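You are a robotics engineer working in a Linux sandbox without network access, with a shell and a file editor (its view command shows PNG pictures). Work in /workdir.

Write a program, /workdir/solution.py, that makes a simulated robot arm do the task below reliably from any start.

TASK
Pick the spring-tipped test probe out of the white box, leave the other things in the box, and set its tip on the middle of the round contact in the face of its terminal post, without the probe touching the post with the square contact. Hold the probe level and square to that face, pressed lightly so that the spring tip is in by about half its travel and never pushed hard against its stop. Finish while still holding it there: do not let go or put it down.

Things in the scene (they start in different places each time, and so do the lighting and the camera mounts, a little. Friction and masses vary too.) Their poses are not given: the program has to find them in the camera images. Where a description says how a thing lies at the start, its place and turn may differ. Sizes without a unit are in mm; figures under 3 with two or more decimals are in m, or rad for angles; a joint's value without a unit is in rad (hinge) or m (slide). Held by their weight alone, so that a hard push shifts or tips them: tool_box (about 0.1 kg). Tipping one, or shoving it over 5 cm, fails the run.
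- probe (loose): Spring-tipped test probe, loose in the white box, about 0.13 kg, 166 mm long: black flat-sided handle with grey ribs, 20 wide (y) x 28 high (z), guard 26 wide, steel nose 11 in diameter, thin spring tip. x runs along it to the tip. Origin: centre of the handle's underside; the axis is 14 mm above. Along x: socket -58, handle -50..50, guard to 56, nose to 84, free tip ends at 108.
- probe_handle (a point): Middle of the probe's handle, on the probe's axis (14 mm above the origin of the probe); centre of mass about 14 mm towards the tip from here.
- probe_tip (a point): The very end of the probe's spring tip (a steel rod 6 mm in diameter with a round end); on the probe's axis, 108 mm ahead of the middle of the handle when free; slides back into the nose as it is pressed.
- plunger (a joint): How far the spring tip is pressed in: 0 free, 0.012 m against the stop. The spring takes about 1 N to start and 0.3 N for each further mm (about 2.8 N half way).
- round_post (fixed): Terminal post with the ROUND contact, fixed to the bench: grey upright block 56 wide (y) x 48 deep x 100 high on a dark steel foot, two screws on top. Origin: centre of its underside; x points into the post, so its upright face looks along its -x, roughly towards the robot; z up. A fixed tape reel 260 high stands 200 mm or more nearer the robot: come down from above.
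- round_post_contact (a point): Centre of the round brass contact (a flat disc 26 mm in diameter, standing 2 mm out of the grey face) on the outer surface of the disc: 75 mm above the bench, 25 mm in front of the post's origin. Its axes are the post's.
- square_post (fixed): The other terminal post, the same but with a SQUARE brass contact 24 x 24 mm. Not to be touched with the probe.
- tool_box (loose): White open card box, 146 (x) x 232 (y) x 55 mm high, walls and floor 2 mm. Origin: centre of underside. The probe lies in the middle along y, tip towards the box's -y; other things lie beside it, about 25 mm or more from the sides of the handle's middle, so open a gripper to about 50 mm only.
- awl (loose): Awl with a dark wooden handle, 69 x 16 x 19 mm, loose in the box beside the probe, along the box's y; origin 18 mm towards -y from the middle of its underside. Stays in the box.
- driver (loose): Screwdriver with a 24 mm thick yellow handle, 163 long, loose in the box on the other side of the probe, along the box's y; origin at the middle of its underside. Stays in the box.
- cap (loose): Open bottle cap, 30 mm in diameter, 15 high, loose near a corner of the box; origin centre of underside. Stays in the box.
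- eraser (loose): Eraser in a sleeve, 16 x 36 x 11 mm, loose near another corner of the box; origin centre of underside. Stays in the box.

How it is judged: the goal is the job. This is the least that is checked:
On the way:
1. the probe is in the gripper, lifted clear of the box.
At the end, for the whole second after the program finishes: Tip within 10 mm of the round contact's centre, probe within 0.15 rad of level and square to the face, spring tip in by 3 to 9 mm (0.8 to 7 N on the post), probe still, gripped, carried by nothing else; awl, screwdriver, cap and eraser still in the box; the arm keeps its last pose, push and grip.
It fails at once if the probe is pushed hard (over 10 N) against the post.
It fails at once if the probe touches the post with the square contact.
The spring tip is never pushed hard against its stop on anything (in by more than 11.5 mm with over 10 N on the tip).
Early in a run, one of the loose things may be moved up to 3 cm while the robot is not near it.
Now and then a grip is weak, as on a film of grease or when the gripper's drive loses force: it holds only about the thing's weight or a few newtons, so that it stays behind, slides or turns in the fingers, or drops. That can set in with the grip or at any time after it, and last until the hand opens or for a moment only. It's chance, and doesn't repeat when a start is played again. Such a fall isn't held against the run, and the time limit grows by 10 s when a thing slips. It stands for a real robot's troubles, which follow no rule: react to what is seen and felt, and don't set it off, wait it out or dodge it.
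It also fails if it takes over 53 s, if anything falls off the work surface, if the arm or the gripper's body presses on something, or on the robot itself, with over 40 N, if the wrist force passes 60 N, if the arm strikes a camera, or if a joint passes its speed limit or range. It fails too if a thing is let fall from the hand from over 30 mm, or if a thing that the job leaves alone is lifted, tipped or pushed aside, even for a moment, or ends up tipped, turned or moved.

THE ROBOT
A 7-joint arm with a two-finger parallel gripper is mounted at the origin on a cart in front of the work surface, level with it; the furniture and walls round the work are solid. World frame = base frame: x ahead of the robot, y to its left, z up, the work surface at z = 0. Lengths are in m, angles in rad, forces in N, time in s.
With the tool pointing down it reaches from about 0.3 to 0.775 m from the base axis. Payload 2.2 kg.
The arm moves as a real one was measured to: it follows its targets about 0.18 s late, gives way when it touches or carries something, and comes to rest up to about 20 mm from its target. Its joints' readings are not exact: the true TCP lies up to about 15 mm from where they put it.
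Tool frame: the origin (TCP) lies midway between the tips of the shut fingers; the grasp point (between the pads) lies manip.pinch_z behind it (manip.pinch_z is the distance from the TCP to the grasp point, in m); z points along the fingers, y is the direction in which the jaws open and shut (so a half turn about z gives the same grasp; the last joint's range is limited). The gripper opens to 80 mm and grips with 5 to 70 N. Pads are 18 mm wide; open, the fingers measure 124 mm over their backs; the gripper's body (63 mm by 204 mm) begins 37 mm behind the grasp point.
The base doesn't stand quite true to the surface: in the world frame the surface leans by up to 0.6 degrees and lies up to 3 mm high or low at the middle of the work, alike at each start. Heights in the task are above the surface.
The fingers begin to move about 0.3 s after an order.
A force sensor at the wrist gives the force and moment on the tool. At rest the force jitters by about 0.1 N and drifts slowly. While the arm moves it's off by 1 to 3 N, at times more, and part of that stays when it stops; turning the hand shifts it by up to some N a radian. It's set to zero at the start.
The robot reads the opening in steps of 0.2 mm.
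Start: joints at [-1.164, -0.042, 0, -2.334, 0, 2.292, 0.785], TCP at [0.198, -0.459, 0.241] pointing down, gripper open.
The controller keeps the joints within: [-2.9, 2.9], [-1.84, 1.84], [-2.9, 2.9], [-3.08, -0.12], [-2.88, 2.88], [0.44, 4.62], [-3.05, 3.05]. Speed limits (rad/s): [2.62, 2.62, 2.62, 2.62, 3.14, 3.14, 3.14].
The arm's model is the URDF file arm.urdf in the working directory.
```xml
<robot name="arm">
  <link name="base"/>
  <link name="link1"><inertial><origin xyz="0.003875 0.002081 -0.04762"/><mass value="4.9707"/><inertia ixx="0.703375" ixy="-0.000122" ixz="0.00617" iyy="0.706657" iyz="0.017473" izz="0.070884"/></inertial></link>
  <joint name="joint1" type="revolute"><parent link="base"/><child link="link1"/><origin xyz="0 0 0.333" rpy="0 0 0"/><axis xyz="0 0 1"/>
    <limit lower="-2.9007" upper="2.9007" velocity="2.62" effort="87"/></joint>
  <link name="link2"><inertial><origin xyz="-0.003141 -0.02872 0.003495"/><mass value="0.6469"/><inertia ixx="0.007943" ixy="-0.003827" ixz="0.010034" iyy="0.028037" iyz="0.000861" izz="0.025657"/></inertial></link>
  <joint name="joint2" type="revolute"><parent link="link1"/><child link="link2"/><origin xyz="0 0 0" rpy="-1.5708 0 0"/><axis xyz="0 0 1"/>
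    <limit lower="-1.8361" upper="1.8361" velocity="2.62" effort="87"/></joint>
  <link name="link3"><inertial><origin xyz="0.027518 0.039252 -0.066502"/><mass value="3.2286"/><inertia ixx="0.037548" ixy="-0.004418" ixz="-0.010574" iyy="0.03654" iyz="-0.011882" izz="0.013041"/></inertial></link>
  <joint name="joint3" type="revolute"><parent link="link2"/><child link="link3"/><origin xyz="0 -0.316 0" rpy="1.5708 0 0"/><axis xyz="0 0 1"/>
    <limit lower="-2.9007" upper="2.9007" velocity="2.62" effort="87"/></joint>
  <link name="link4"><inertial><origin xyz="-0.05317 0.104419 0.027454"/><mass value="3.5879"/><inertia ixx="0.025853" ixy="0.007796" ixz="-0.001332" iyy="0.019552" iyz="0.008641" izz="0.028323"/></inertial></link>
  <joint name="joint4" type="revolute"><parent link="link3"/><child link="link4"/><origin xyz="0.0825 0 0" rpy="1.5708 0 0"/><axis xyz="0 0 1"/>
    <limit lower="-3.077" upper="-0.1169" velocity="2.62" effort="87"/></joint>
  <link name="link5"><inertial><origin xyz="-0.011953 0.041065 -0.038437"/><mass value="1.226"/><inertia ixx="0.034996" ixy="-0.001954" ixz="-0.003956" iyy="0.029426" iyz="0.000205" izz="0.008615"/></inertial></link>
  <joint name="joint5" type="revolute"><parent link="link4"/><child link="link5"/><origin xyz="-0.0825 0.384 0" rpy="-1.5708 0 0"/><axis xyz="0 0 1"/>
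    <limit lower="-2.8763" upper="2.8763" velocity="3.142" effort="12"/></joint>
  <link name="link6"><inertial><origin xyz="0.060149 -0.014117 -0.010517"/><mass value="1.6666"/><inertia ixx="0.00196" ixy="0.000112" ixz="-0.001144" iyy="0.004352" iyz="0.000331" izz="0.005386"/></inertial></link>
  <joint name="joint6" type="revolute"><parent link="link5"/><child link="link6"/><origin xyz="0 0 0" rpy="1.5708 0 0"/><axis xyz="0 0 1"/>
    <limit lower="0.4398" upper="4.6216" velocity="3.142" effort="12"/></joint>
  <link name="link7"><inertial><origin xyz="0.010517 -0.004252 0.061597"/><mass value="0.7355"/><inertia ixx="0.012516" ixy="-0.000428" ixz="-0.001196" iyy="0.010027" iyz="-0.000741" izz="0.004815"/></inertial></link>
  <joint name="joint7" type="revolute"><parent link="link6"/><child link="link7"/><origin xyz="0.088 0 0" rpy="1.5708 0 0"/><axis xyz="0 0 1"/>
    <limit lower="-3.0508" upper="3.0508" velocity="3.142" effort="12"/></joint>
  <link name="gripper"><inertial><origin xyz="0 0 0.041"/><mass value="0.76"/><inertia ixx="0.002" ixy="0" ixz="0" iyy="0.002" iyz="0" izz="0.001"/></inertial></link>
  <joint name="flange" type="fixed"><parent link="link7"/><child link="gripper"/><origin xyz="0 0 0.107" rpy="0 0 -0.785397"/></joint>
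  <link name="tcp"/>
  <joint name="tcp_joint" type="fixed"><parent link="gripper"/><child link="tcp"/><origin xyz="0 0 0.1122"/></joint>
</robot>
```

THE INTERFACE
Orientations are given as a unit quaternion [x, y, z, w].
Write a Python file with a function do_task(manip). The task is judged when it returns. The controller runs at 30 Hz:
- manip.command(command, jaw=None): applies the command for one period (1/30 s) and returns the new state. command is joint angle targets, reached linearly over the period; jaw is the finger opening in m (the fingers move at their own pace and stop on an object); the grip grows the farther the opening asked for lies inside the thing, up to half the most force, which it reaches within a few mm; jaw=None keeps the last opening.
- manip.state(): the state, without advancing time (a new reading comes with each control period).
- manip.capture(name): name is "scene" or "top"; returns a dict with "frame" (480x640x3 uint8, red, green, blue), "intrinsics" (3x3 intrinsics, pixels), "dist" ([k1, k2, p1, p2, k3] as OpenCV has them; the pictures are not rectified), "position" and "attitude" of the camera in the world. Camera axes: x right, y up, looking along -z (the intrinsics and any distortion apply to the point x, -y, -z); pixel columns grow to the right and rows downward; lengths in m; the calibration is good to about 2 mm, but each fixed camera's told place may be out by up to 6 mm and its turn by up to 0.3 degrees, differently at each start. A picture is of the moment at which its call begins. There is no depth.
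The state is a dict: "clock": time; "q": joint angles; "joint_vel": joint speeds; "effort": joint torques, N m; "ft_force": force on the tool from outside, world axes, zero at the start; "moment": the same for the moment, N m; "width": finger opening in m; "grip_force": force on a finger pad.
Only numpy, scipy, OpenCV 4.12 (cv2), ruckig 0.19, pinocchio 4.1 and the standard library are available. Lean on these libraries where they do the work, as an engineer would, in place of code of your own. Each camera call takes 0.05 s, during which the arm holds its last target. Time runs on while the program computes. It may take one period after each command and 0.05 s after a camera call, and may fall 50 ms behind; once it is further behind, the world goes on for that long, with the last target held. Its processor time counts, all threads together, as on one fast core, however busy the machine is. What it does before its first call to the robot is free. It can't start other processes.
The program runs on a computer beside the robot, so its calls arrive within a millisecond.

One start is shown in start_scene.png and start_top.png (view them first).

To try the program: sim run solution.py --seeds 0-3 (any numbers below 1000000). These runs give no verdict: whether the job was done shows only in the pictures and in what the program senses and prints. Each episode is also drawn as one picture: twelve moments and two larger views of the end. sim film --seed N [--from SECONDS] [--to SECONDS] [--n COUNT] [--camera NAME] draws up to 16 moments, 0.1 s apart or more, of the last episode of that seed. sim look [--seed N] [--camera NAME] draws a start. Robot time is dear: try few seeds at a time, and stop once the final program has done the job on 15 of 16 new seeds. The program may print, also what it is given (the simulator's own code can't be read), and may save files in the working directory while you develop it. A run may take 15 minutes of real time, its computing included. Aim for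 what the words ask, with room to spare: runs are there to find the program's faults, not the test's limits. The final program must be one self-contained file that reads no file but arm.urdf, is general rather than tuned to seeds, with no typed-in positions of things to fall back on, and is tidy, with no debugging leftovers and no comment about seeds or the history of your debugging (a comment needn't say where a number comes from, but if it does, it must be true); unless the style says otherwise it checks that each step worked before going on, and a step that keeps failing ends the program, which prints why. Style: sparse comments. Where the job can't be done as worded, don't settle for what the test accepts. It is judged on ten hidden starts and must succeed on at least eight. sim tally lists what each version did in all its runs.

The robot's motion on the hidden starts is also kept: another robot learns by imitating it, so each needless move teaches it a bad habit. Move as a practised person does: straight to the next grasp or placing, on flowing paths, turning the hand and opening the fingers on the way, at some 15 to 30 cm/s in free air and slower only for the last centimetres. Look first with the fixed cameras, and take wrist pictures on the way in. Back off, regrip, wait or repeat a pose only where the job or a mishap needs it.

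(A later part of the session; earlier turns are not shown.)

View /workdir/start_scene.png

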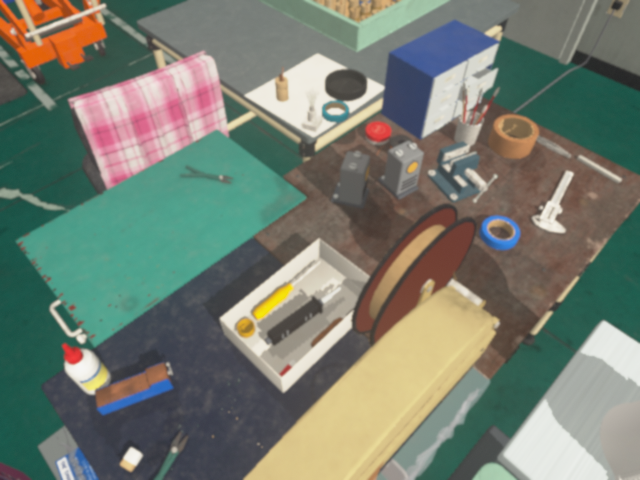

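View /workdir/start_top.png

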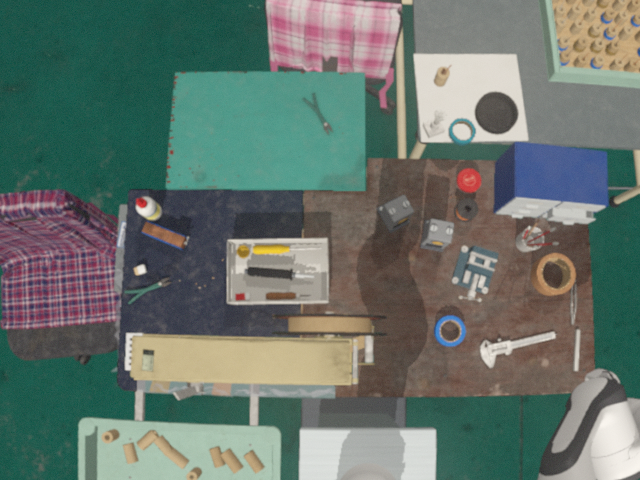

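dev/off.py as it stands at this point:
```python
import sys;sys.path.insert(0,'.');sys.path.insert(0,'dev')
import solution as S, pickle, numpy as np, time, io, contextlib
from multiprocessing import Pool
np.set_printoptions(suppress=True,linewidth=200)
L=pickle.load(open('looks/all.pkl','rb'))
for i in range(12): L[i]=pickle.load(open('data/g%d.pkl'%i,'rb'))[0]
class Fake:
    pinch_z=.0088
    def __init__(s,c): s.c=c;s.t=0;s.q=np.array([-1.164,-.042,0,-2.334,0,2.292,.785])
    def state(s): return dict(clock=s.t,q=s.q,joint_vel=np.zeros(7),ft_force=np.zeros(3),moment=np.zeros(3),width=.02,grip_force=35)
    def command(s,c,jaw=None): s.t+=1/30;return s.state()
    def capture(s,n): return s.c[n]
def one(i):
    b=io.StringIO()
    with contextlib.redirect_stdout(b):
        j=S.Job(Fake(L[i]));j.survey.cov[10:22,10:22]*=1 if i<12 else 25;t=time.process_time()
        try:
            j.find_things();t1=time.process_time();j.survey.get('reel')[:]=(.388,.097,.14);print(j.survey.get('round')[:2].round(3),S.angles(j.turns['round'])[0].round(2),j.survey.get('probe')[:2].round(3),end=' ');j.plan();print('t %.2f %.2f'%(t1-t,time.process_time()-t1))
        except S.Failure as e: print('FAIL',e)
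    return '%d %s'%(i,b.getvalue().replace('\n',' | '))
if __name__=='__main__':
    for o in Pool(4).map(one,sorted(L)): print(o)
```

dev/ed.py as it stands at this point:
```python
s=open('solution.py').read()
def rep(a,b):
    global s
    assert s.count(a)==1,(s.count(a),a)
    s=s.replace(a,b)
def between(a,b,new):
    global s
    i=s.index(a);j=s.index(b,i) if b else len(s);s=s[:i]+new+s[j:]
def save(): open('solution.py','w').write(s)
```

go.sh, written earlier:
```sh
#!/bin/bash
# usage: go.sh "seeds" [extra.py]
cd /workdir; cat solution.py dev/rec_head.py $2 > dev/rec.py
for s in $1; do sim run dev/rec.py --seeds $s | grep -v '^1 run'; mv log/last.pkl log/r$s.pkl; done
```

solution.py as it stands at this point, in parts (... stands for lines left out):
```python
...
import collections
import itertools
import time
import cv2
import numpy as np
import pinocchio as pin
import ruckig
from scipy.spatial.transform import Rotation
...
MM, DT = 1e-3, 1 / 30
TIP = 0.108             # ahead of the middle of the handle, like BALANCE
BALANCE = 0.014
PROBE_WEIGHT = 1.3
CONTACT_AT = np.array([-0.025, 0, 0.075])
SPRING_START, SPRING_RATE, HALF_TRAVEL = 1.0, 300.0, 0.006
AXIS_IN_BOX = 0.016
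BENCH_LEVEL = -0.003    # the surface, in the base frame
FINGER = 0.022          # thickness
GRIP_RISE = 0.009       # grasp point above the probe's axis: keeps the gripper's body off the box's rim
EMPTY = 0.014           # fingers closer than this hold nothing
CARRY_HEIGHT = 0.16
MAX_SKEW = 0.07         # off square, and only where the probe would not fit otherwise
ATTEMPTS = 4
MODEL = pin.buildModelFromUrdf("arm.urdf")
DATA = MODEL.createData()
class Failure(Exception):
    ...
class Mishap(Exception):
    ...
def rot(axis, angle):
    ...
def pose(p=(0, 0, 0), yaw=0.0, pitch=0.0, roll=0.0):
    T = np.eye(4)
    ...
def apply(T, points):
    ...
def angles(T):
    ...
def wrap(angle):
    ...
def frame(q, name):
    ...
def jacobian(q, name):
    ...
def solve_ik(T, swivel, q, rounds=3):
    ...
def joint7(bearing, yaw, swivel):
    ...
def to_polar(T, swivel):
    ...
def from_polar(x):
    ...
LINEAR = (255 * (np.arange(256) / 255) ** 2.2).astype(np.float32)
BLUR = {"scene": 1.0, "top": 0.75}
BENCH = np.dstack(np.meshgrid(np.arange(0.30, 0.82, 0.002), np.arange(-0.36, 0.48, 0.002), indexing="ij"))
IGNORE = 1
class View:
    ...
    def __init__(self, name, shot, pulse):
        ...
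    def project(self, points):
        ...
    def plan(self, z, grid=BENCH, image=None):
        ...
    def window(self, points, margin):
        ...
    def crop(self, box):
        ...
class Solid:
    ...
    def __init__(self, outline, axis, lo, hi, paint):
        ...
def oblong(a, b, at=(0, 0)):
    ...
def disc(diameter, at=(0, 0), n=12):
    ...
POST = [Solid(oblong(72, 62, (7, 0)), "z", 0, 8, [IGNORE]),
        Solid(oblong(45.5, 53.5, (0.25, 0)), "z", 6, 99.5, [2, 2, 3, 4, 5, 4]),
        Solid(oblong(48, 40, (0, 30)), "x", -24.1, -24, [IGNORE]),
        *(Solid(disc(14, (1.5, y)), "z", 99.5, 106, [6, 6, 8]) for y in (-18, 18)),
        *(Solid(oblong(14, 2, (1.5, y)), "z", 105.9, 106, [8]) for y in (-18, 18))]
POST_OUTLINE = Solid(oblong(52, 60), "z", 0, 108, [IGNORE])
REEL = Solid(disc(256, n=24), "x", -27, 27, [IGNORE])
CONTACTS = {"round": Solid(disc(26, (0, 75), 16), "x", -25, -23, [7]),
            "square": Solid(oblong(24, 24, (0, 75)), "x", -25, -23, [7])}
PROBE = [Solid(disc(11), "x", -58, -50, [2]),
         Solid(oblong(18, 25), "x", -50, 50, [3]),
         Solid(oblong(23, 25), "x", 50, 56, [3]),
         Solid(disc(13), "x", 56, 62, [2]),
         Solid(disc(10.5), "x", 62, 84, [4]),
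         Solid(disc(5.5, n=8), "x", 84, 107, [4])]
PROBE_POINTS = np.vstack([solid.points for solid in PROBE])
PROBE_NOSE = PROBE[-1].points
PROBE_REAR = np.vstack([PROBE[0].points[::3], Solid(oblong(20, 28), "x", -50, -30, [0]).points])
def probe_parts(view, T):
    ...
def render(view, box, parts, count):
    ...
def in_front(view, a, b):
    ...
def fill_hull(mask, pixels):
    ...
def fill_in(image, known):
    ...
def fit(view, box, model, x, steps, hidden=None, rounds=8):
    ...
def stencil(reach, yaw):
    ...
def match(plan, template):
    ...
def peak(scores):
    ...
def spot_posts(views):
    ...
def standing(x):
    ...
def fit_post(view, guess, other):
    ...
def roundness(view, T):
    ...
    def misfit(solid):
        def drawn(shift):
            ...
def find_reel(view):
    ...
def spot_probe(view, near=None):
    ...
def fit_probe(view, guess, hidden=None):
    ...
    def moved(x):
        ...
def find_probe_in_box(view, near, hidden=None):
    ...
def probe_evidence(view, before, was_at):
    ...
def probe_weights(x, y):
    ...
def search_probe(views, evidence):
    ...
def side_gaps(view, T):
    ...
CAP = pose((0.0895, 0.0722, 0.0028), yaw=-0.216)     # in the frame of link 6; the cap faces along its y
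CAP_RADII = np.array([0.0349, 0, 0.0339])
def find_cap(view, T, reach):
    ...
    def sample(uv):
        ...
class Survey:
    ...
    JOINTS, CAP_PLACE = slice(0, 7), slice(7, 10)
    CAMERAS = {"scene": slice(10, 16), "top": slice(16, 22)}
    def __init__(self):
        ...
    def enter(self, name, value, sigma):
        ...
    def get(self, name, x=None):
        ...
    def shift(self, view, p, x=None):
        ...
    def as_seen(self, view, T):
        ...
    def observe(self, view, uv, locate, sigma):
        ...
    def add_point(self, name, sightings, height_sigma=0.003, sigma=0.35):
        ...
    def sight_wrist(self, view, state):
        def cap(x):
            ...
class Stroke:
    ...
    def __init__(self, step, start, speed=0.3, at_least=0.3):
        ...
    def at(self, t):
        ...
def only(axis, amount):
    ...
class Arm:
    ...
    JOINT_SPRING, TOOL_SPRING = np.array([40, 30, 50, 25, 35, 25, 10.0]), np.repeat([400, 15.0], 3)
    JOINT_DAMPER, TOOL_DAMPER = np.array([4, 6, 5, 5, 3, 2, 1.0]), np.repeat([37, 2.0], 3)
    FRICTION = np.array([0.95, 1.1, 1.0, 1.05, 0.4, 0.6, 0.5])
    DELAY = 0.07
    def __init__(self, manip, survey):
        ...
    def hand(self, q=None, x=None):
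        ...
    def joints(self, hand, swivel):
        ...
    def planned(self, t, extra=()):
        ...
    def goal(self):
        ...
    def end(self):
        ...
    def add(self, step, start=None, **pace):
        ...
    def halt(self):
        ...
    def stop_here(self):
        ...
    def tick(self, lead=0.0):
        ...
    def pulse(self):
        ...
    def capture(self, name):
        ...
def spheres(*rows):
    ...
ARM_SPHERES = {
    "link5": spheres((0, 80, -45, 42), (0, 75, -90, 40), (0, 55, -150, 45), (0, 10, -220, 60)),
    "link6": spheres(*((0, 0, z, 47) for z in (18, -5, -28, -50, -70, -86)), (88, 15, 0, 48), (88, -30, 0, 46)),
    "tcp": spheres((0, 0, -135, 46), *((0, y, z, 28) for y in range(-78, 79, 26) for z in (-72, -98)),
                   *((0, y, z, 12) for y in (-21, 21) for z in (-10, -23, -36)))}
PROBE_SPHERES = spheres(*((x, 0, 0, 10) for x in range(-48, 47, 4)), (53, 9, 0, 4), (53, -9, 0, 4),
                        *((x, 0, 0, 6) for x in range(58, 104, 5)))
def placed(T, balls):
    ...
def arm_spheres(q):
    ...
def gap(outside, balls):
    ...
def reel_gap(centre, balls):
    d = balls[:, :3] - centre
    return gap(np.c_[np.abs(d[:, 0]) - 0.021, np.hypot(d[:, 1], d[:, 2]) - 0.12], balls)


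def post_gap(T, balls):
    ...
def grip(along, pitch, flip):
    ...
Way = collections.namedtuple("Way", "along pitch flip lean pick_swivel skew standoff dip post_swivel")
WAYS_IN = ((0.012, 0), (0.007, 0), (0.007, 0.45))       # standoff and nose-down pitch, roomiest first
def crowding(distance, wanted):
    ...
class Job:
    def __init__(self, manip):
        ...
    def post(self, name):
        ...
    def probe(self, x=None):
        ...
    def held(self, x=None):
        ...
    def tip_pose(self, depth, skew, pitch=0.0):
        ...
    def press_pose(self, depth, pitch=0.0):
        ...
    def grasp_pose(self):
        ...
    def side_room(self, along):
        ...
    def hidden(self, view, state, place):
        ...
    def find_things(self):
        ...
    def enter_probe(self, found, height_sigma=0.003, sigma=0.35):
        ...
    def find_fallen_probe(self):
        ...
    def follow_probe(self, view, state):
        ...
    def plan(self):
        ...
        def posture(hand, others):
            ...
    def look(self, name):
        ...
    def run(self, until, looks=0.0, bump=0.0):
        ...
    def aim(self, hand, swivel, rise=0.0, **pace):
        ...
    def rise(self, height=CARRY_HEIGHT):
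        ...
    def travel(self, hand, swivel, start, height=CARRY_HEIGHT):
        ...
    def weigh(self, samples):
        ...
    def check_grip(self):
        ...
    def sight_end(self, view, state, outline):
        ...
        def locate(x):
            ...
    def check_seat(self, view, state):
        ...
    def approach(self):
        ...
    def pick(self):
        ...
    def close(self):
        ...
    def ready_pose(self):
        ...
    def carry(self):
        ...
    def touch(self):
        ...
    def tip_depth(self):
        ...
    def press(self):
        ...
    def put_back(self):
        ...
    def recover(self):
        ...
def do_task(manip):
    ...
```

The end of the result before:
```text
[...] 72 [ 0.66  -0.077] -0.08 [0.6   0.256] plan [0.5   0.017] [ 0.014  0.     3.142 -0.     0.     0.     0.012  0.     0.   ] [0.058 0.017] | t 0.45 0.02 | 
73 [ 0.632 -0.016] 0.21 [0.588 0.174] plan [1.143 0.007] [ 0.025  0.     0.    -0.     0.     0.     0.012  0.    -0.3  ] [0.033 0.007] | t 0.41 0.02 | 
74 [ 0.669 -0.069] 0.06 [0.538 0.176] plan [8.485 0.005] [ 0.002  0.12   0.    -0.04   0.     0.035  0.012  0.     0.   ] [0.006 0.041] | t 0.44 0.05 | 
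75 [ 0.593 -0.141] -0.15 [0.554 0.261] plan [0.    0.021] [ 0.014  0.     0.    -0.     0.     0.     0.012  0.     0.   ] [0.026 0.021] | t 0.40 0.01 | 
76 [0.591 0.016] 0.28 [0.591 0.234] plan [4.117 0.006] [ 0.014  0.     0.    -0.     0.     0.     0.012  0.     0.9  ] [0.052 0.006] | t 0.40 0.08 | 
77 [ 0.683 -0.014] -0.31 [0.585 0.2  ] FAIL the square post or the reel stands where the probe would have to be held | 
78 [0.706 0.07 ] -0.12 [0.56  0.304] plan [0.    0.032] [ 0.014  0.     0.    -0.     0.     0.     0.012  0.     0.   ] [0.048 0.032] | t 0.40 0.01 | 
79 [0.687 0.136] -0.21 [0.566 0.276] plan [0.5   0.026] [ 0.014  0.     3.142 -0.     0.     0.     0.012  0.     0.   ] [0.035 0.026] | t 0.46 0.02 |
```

```bash
cd /workdir && cat > dev/hub.py <<'E'
from off import *
import cv2
out=[]
for i in (0,1,2,3):
    v=S.View('top',L[i]['top'],lambda:0);c=S.find_reel(v);print(c,v.p)
    g=np.dstack(np.meshgrid(np.arange(.45,.34,-.00033),np.arange(.2,0,-.00033),indexing='ij'))
    im=v.plan(.14,g).astype(np.uint8)[...,::-1].copy()
    im=(255*(im/255.)**.6).astype(np.uint8)
    for x in (.408,.418): cv2.line(im,(0,int((.45-x)/.00033)),(30,int((.45-x)/.00033)),(0,255,0),1)
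    out.append(im)
cv2.imwrite('pics/o.png',np.vstack([np.hstack(out[:2]),np.hstack(out[2:])]))
E
cd dev && cd .. && python3 -c "import sys;sys.path.insert(0,'dev');import hub"; sim run solution.py --seeds 40
```

View /workdir/pics/o.png

```text
[0.384 0.1   0.14 ] [0.36018674 0.12240463 1.36505965]
[0.392 0.098 0.14 ] [0.36039592 0.13309249 1.36955063]
[0.394 0.1   0.14 ] [0.34636491 0.11486245 1.39387924]
[0.388 0.092 0.14 ] [0.36163166 0.11443942 1.38884548]
seed 40: ran (12.77 s, 0.48 s of it while the program computed)
  peaks (forces smoothed over 0.04 s; joint_speed as a share of its limit): {'wrist_N': 6.27, 'joint_speed': 0.66}
  printed:
    plan [1.481 0.009] [ 0.014  0.     0.    -0.04  -0.3    0.     0.012  0.     0.   ] [0.009 0.052]
    bow [np.float64(0.043)]
    recheck [-0.  -0.7 -0. ] 0.002
    play [0.009  0.0075]
    grip 5.143333333333328 0.02016 34.512179050350206 [-0.5291125  -1.21741038  5.67031193] [0.0015 0.0004 0.004 ]
    bow [np.float64(0.04)]
    seat 6.33 rear [-0.   1.5] [ 6. 45.]
    seat 6.68 rear [-1.1  0.8] [ 5. 18.]
    seat 7.03 rear [-0.8  0.7] [ 4. 17.]
    seat 7.38 rear [-1. -0.] [ 3. 12.]
    seat 7.73 rear [-0.2  0.6] [ 3. 14.]
    seat 7.95 rear [-0.2  0.2] [ 3. 11.]
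    seat 8.03 rear [ 0.9 -0.1] [ 2. 18.]
    seat 8.47 rear [ 1.  -0.5] [ 2. 14.]
    held [-0.0137  0.     -0.0125] 8.62666666666665
    face 2.0
    force 2.53 5.7 [-2.6 -0.3  0.1]
    Holding the tip on the round contact with 2.5 N.
seed 40 drawn, picture: /workdir/pics/film_30_40.png
1 run
```

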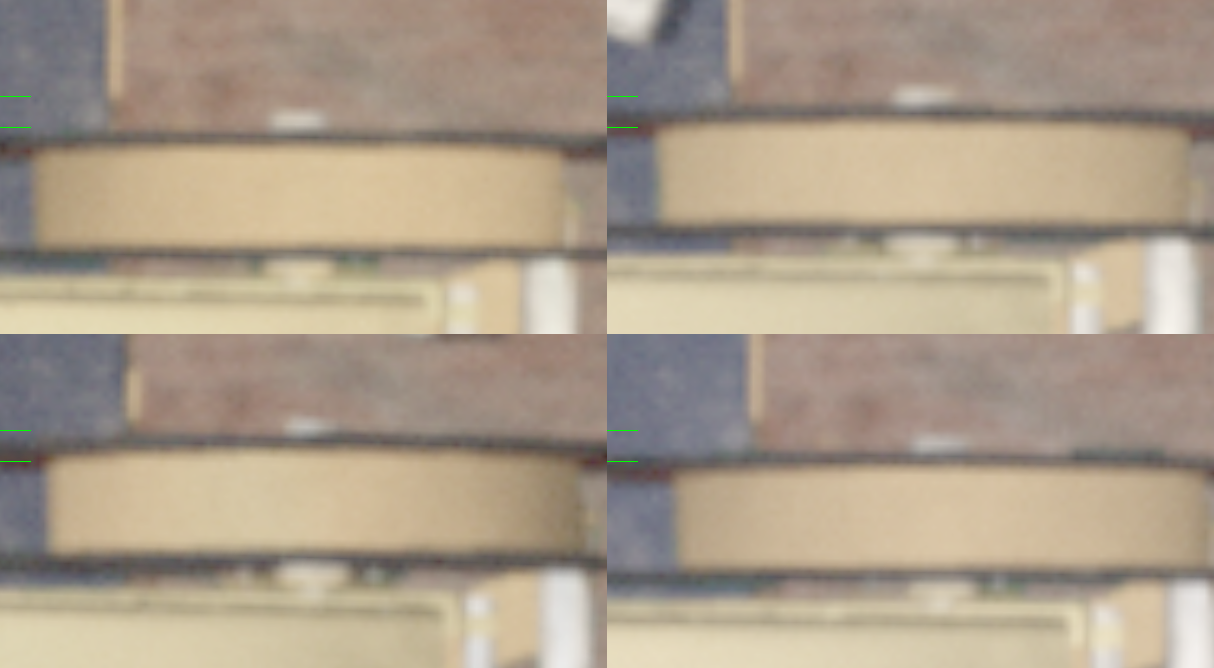

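```bash
cd /workdir && sim film --help; sim film --seed 40 --from 4.2 --to 5.6 --n 8; cat dev/pl.py
```

```text
usage: sim film [-h] [--seed SEED] [--from START] [--to STOP] [--n N]
                [--camera CAMERA]

options:
  -h, --help       show this help message and exit
  --seed SEED
  --from START
  --to STOP
  --n N
  --camera CAMERA
picture: /workdir/pics/part_2_40.png
import sys;sys.path.insert(0,'.')
import solution as S,lib,pickle,numpy as np,cv2
R=pickle.load(open('log/r%s.pkl'%sys.argv[1],'rb'));log=R['log']
if len(sys.argv)>2: log=[l for l in log if float(sys.argv[2])<l[2]['clock']<float(sys.argv[3])]
t=np.array([l[2]['clock'] for l in log]);tool=R['ev'][-1]['tool']
H=np.array([S.frame(l[2]['q']+l[4][:7],'tcp')@np.linalg.inv(tool) for l in log]);P=np.array([S.from_polar(l[3]) for l in log])
g=lambda k:[l[2][k] for l in log]
ext=[l[2]['effort']-lib.pin.computeGeneralizedGravity(lib.M,lib.D,l[2]['q']) for l in log]
lib.plot([('P',H[:,:3,3]),('v',np.gradient(H[:,:3,3],t,axis=0)),('err mm',1e3*(H-P)[:,:3,3]),('F',g('ft_force')),('M',g('moment')),('w mm,grip',np.c_[np.array(g('width'))*1e3,g('grip_force')]),('dq',[l[4][:7] for l in log]),('tau',ext)],t,'pics/p.png')
```

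View /workdir/pics/part_2_40.png

```bash
cd /workdir && cat > /tmp/e.py <<'E'
import sys;sys.path.insert(0,'dev')
from ed import *
rep('''    d = balls[:, :3] - centre
    return gap(np.c_[np.abs(d[:, 0]) - 0.021, np.hypot(d[:, 1], d[:, 2]) - 0.12], balls)
''','''    d = balls[:, :3] - centre
    place = np.c_[np.abs(d[:, 0]), np.hypot(d[:, 1], d[:, 2])]
    return min(gap(place - flanges_or_axle, balls) for flanges_or_axle in ((0.021, 0.12), (0.029, 0.011)))
''')
save()
E
python3 /tmp/e.py; python3 dev/off.py | grep -E "^(0|24|32|50|58|61|76|49|9) "; dev/go.sh 40; PYTHONPATH=$PYTHONPATH python3 dev/pl.py 40 3.5 6.2
```

View /workdir/pics/p.png

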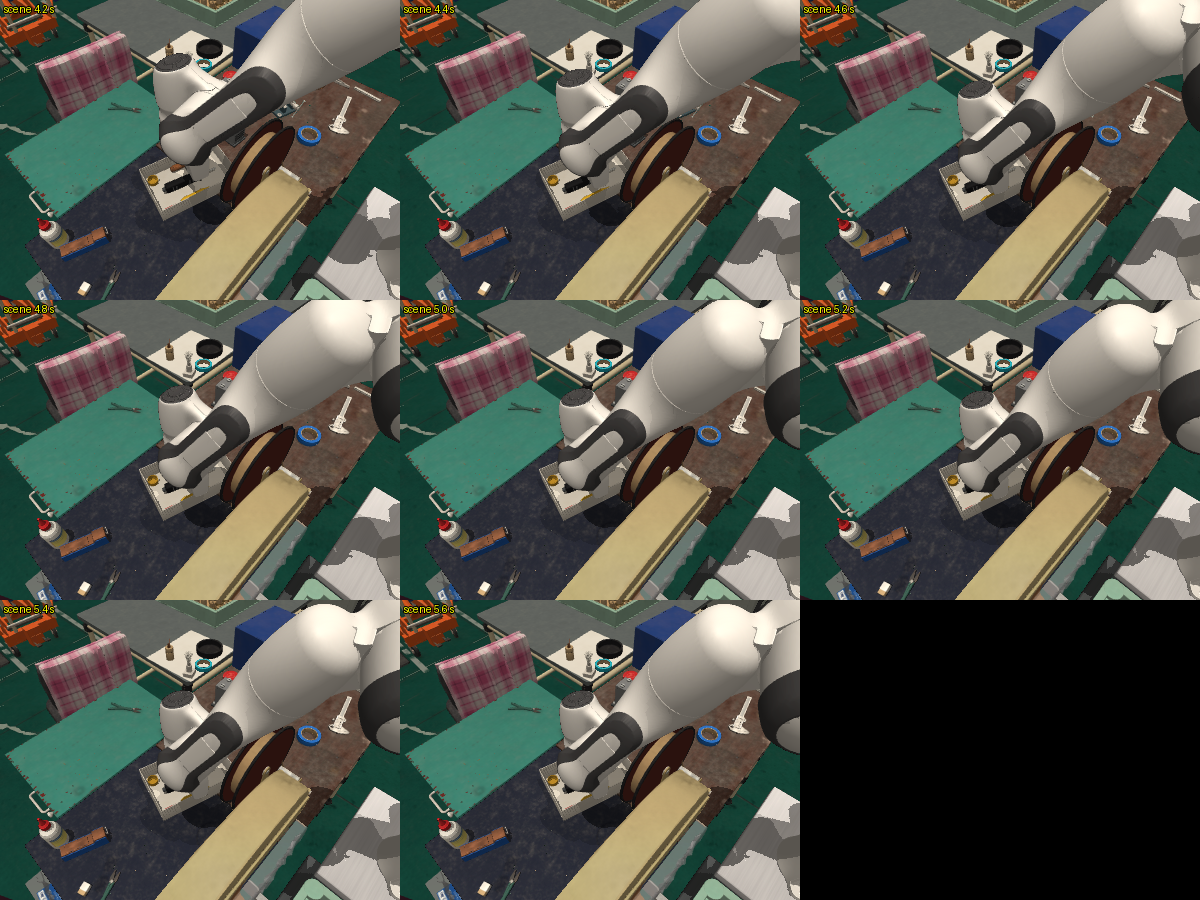

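```text
0 [0.588 0.051] -0.21 [0.566 0.298] FAIL the square post or the reel stands where the probe would have to be held | 
9 [ 0.559 -0.081] 0.25 [0.532 0.256] plan [4.287 0.008] [ 0.036  0.12   0.    -0.     0.     0.     0.007  0.     0.   ] [0.008 0.009] | t 0.39 0.20 | 
24 [ 0.588 -0.021] -0.02 [0.507 0.245] plan [21.367  0.004] [ 0.014  0.     0.    -0.04  -0.9    0.07   0.012  0.     0.9  ] [0.004 0.005] | t 0.38 0.12 | 
32 [ 0.593 -0.002] -0.22 [0.593 0.206] plan [12.161  0.006] [ 0.036  0.12   0.    -0.     0.     0.     0.007  0.45  -0.3  ] [0.043 0.006] | t 0.37 0.08 | 
49 [ 0.551 -0.039] 0.19 [0.535 0.174] plan [7.956 0.007] [ 0.036  0.12   0.    -0.04   0.    -0.035  0.007  0.     0.6  ] [0.014 0.007] | t 0.43 0.29 | 
50 [0.602 0.035] 0.16 [0.548 0.292] plan [10.449  0.007] [ 0.036  0.12   0.    -0.     0.     0.     0.007  0.45  -0.3  ] [0.033 0.007] | t 0.42 0.11 | 
58 [0.6   0.016] -0.3 [0.55  0.289] plan [11.299  0.01 ] [ 0.014  0.24   0.    -0.    -0.6   -0.035  0.007  0.     0.   ] [0.013 0.01 ] | t 0.42 0.23 | 
61 [ 0.583 -0.048] -0.29 [0.556 0.308] plan [17.528  0.01 ] [ 0.036  0.12   0.    -0.     0.    -0.035  0.007  0.45  -0.3  ] [0.039 0.01 ] | t 0.38 0.04 | 
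76 [0.591 0.016] 0.28 [0.591 0.234] plan [4.117 0.006] [ 0.014  0.     0.    -0.     0.     0.     0.012  0.     0.9  ] [0.052 0.006] | t 0.39 0.08 | 
seed 40: ran (35.68 s, 1.57 s of it while the program computed)
  peaks (forces smoothed over 0.04 s; joint_speed as a share of its limit): {'wrist_N': 5.92, 'joint_speed': 0.63}
  printed:
    plan [1.481 0.009] [ 0.014  0.     0.    -0.04  -0.3    0.     0.012  0.     0.   ] [0.009 0.052]
    bow [np.float64(0.043)]
    recheck [-0.1 -0.7 -0. ] 0.002
    play [0.009  0.0075]
    Mishap: the hand met something on the way down 5.1083
    bow [np.float64(0.049)]
    search 1.3493701
    fallen 2 [0.551 0.206 0.021] [-1.93  0.    0.  ]
    plan [1.924 0.007] [ 0.014  0.     0.    -0.04  -0.3    0.     0.012  0.     0.   ] [0.007 0.053]
    bow [np.float64(0.041)]
    play [0.008  0.0045]
    grip 11.403333333333308 0.01992 34.573674519269275 [-0.40734593 -0.34635824  0.22099171] [-0.0001  0.0001  0.0001]
    bow [np.float64(0.038)]
    seat 12.93 rear [0.1 3.7] [ 6. 41.]
    seat 13.04 rear [-0.7  3.8] [ 5. 27.]
    Mishap: the probe has shifted in the fingers 13.0417
    bow [np.float64(0.046)]
    search 1.3915086
    fallen 2 [0.547 0.208 0.018] [-1.95  0.    0.  ]
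    plan [2.649 0.009] [-0.01   0.     0.    -0.    -0.6    0.     0.012  0.     0.   ] [0.009 0.041]
    bow [np.float64(0.051)]
    play [0.009 0.003]
    grip 21.56333333333353 0.01992 34.638240337371826 [-0.59247468  0.64824433  0.54994232] [-0.     -0.      0.0002]
    bow [np.float64(0.042)]
    seat 24.03 rear [-0.2  3.4] [ 4. 17.]
    seat 24.15 rear [-0.3  3.6] [ 3. 15.]
    Mishap: the probe has shifted in the fingers 24.2333
    bow [np.float64(0.04)]
    bow [np.float64(0.057)]
    search 1.3963957
    fallen 2 [0.542 0.21  0.019] [-1.94  0.    0.  ]
    plan [3.901 0.007] [-0.01   0.     0.    -0.    -0.6    0.     0.012  0.     0.   ] [0.007 0.042]
    bow [np.float64(0.047)]
    play [0.009 0.003]
    Mishap: the hand met something on the way down 34.375
    Stopped: 4 attempts failed
seed 40 drawn, picture: /workdir/pics/film_31_40.png
```

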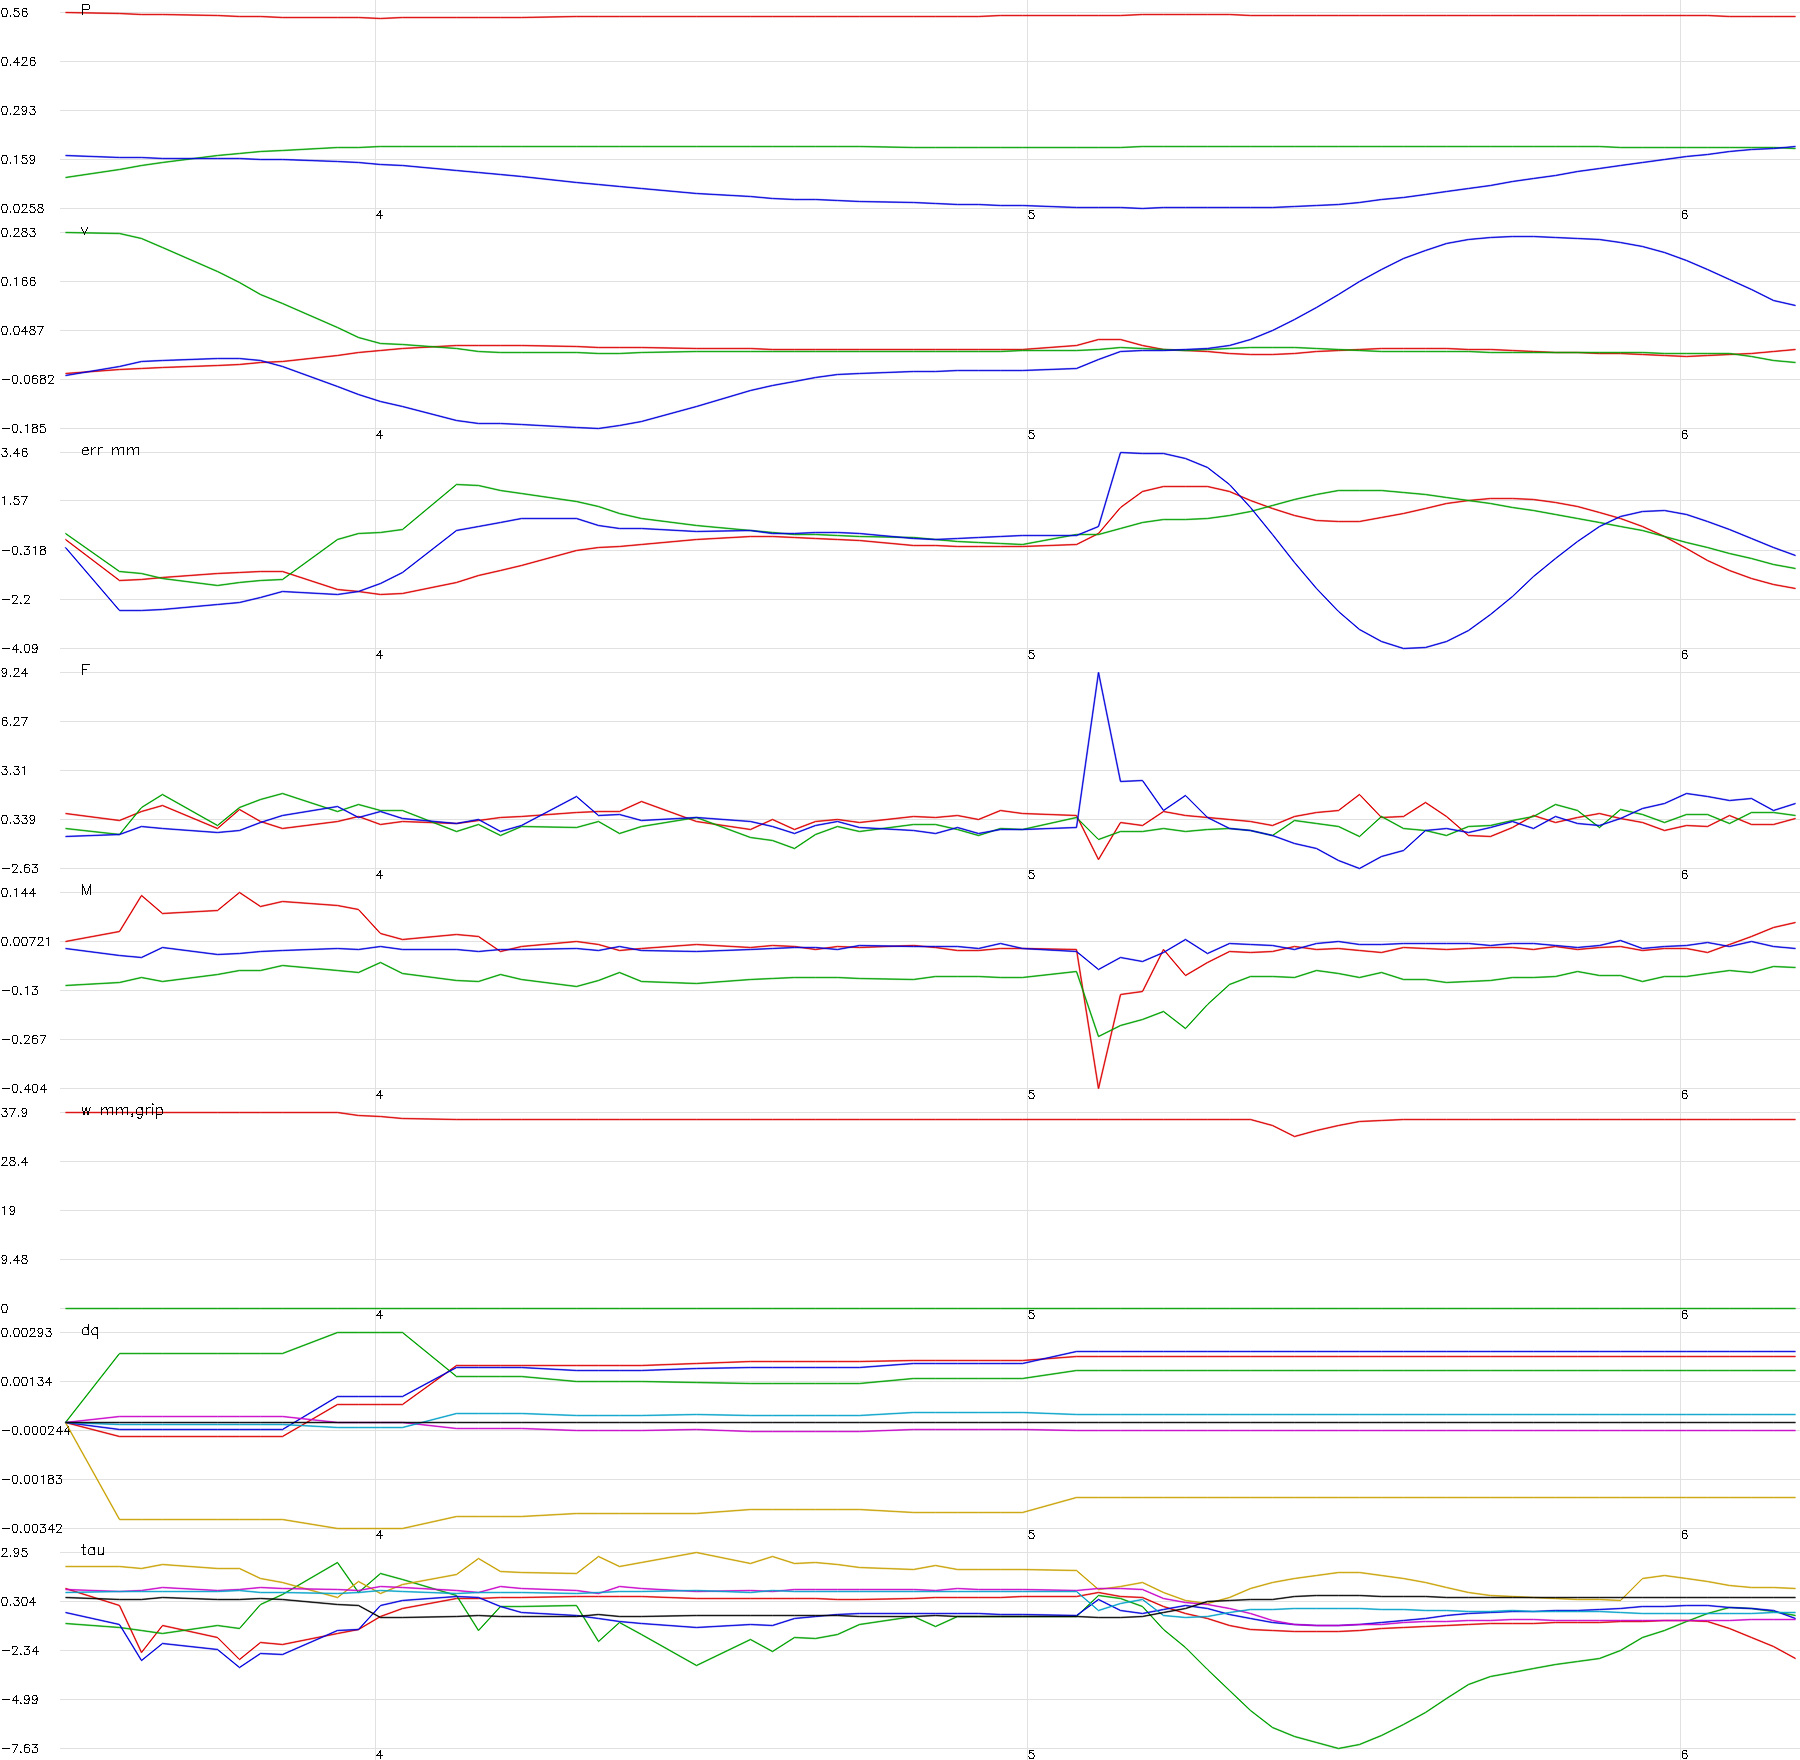

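```bash
cd /workdir && cat > dev/bx.py <<'E'
import sys;sys.path.insert(0,'.')
import solution as S,pickle,numpy as np,cv2
R=pickle.load(open('log/r%s.pkl'%sys.argv[1],'rb'))
out=[]
for k,(n,st,c) in enumerate(R['shots']):
    if n!='top': continue
    if c['frame'].ndim<3: c['frame']=cv2.imdecode(c['frame'],1)
    if not any(abs(st['clock']-float(t))<.3 for t in sys.argv[2:]): continue
    v=S.View(n,c,lambda:0);r,con=S.spot_probe(v);T=S.fit_probe(v,S.pose((*r[:2],.016),r[2]))
    print(st['clock'],T[:3,3],S.angles(T)[0],con,[S.side_gaps(v,T@S.pose((a,0,0))) for a in (.014,-.01)])
    a,b=np.meshgrid(np.arange(-.13,.13,.0004),np.arange(.09,-.09,-.0004))
    im=v.plan(.016,S.apply(T,np.dstack([a,b,0*a]))[...,:2]).astype(np.uint8)[...,::-1].copy()
    for y in (-.04,-.018,.018,.04): cv2.line(im,(int((.005+.13)/.0004),int((.09-y)/.0004)),(int((.023+.13)/.0004),int((.09-y)/.0004)),(0,0,255),1)
    out.append(im)
if len(out)%2: out.append(0*out[0])
cv2.imwrite('pics/o.png',np.vstack([np.hstack(out[k:k+2]) for k in range(0,len(out),2)]))
print([(round(st['clock'],1),n[0]) for n,st,c in R['shots']])
E
python3 dev/bx.py 40 0.1 7.6 8 17.5 18 30.5 31
```

View /workdir/pics/o.png

```text
0.1167 [0.54157399 0.19774639 0.016     ] -1.9340803439669731 126.26923 [array([0.05 , 0.047]), array([0.051, 0.048])]
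8.0583 [0.54152737 0.19759792 0.016     ] -1.9315596792446719 126.475136 [array([0.051, 0.047]), array([0.051, 0.048])]
30.7833 [0.53231147 0.20155517 0.016     ] -1.9436315568257456 128.10728 [array([0.059, 0.036]), array([0.059, 0.038])]
[(0.0, 's'), (0.1, 't'), (2.8, 't'), (3.3, 't'), (3.5, 's'), (3.7, 't'), (3.9, 's'), (4.0, 't'), (4.2, 's'), (4.4, 't'), (4.5, 's'), (4.7, 't'), (5.0, 's'), (8.0, 's'), (8.1, 't'), (10.0, 't'), (10.1, 't'), (10.3, 's'), (10.5, 't'), (10.7, 's'), (10.9, 't'), (11.0, 's'), (11.3, 't'), (11.5, 's'), (12.6, 's'), (12.9, 's'), (13.0, 's'), (18.4, 's'), (18.5, 't'), (20.4, 't'), (20.6, 't'), (20.7, 's'), (20.9, 't'), (21.1, 's'), (21.3, 't'), (21.5, 's'), (21.7, 't'), (22.0, 's'), (23.0, 's'), (23.3, 's'), (23.7, 's'), (24.0, 's'), (24.1, 's'), (30.7, 's'), (30.8, 't'), (32.7, 't'), (32.9, 't'), (33.1, 's'), (33.3, 't'), (33.5, 's'), (33.6, 't'), (33.8, 's'), (34.0, 't'), (34.3, 's')]
```

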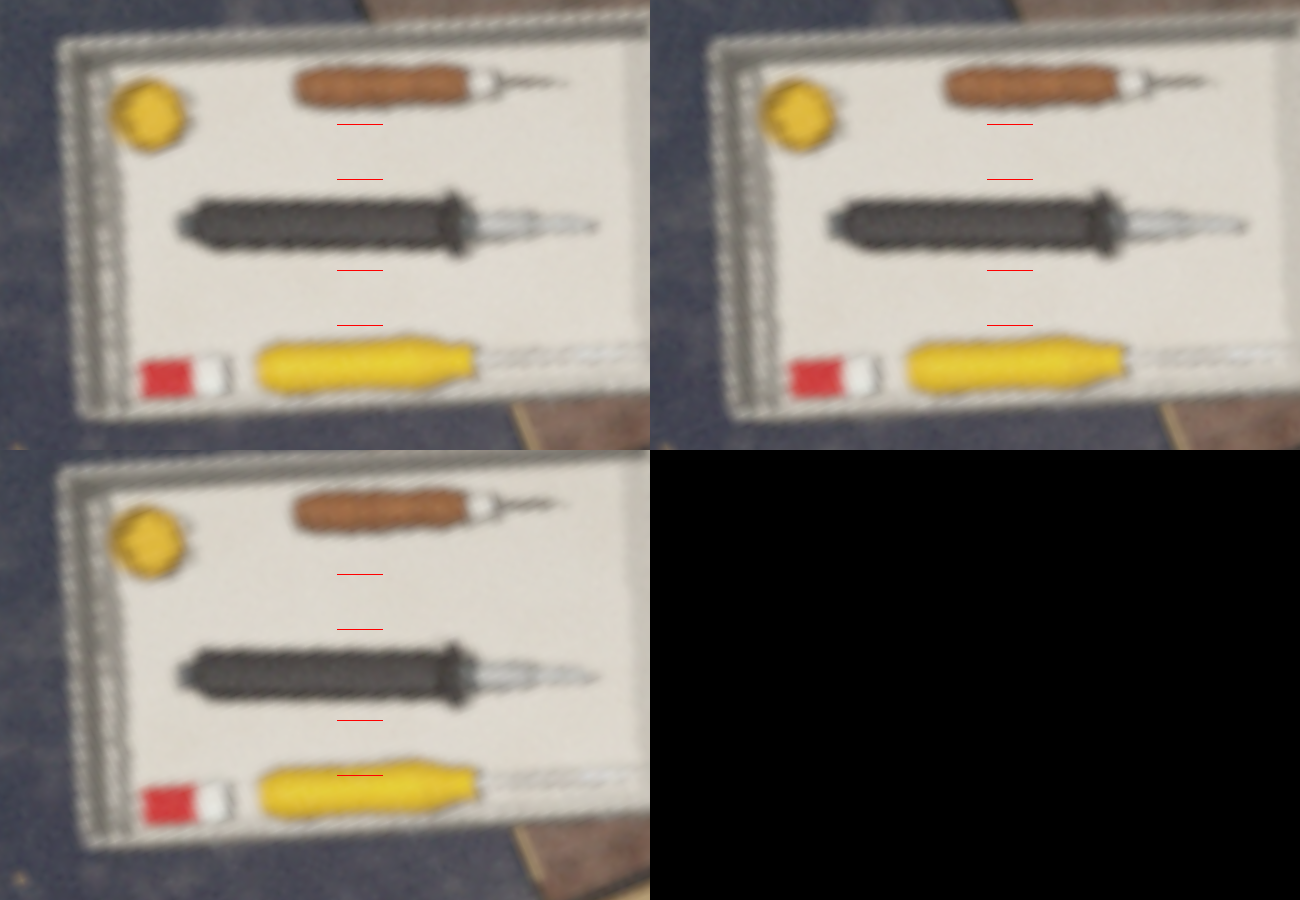

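```bash
cd /workdir && cat > dev/x_rim.py <<'E'
def _pick(j):
    a=j.arm;w=j.way
    d=j.aim(j.grasp_pose(),w.pick_swivel,0.007,speed=.05);j.run(d.end,.2)
    j.tare=j.weigh(3)[0];m0=a.state['moment']
    d=j.aim(j.grasp_pose(),w.pick_swivel,-.014,speed=.015)
    while a.now<d.end:
        z=a.hand()[2,3];a.tick()
        if a.state['ft_force'][2]-j.tare[2]>2.2: break
    print('RIM at rise %.1f'%(1e3*(z-j.probe()[2,3])),'probe',j.probe()[:3,3].round(4),angles(j.probe())[0].round(2),a.state['ft_force']-j.tare,a.state['moment']-m0,'dhand',(a.hand()-frame(a.state['q'],'tcp')@a.tool)[:3,3].round(4))
    a.stop_here();a.add(only(2,.004));j.run(a.end());j.close();e=apply(np.linalg.inv(j.probe()),a.hand()[:3,3])[1]-0*w.lean
    a.jaw=j.opening;j.run(a.now+.5)
    j.find_fallen_probe();v0=j.first['top'];T=fit_probe(j.overhead,j.first_probe[v0])
    s=(np.linalg.inv(j.first_probe[v0])@T@pose((w.along,0,0)))[1,3]
    print('LATERAL true-est mm %.1f'%((s-e)*1e3), j.survey.x[:22].round(4))
    raise Failure('done')
Job.pick=_pick
E
dev/go.sh "0 8 3 31" dev/x_rim.py | grep -v -E "bow|drawn|printed|recheck|search"
```

```text
seed 0: ran (12.32 s, 0.82 s of it while the program computed)
  peaks (forces smoothed over 0.04 s; joint_speed as a share of its limit): {'wrist_N': 2.16, 'joint_speed': 0.22}
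    plan [0.5   0.037] [ 0.014  0.     3.142 -0.     0.     0.     0.012  0.     0.   ] [0.037 0.039]
    play [0.008  0.0085]
    RIM at rise 11.3 probe [0.5592 0.2971 0.0122] -1.85 [-2.14468391 -0.97532064  5.26321878] [-0.28242093  0.02943793 -0.05479665] dhand [-0.0028  0.0006 -0.0025]
    fallen 2 [0.554 0.297 0.017] [-1.8  0.2  0. ]
    LATERAL true-est mm -3.5 [ 0.0015  0.0021  0.0014 -0.0032 -0.0003  0.0005  0.     -0.0002 -0.0001
     -0.0001 -0.0038 -0.0019 -0.0013  0.0008  0.0014 -0.0017  0.0011  0.0012
     -0.0004 -0.0004 -0.0004  0.0005]
    Stopped: done
seed 8: ran (12.09 s, 0.78 s of it while the program computed)
  peaks (forces smoothed over 0.04 s; joint_speed as a share of its limit): {'wrist_N': 3.18, 'joint_speed': 0.21}
    plan [0.    0.017] [ 0.014  0.     0.    -0.     0.     0.     0.012  0.     0.   ] [0.062 0.091]
    play [0.0055 0.009 ]
    RIM at rise 7.0 probe [0.6164 0.2064 0.0142] -1.41 [-0.55572103 -0.49860062  2.50057928] [-0.01892311 -0.09137828  0.01273346] dhand [-0.0029 -0.0003 -0.0041]
    fallen 2 [0.612 0.207 0.018] [-1.41  0.    0.  ]
    LATERAL true-est mm -2.6 [ 0.0007  0.0047  0.0004 -0.0025 -0.0001 -0.0007  0.      0.     -0.0001
     -0.      0.0013  0.0007 -0.0004 -0.0008 -0.0011  0.0015 -0.0012 -0.0002
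     -0.0002  0.0006  0.002  -0.0009]
    Stopped: done
seed 3: ran (11.85 s, 0.73 s of it while the program computed)
  peaks (forces smoothed over 0.04 s; joint_speed as a share of its limit): {'wrist_N': 2.45, 'joint_speed': 0.24}
    plan [0.   0.01] [ 0.014  0.     0.    -0.     0.     0.     0.012  0.     0.   ] [0.058 0.01 ]
    play [0.009  0.0055]
    RIM at rise 7.4 probe [0.6207 0.1852 0.0131] -1.61 [-0.58715399  0.06072843  2.25745855] [-0.02788333 -0.07184675 -0.00513498] dhand [-0.004   0.0014 -0.005 ]
    fallen 2 [0.622 0.185 0.011] [-1.61  0.    0.  ]
    LATERAL true-est mm -2.6 [ 0.0018  0.0059  0.0018 -0.0033 -0.0003 -0.0006  0.     -0.     -0.0001
     -0.0001  0.0004  0.0009 -0.0012  0.0004 -0.0003  0.0008 -0.0001 -0.0008
     -0.0003 -0.0013  0.0013  0.0001]
    Stopped: done
seed 31: ran (11.77 s, 0.88 s of it while the program computed)
  peaks (forces smoothed over 0.04 s; joint_speed as a share of its limit): {'wrist_N': 2.7, 'joint_speed': 0.25}
    plan [0.    0.061] [ 0.014  0.     0.    -0.     0.     0.     0.012  0.     0.   ] [0.061 0.062]
    play [0.009 0.006]
    RIM at rise 10.4 probe [0.6294 0.1838 0.0125] -1.68 [-0.5557241  -0.24530655  2.45243291] [-0.04470846 -0.05388078 -0.00817203] dhand [-0.0024  0.0014 -0.003 ]
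    fallen 2 [0.627 0.184 0.012] [-1.68  0.    0.  ]
    LATERAL true-est mm -5.1 [ 0.0016  0.0037  0.0013 -0.0015 -0.0003 -0.0006  0.      0.     -0.0001
     -0.     -0.0006 -0.     -0.0003 -0.0013  0.0007  0.0002  0.0014  0.001
      0.      0.0018 -0.0016 -0.0001]
    Stopped: done
```

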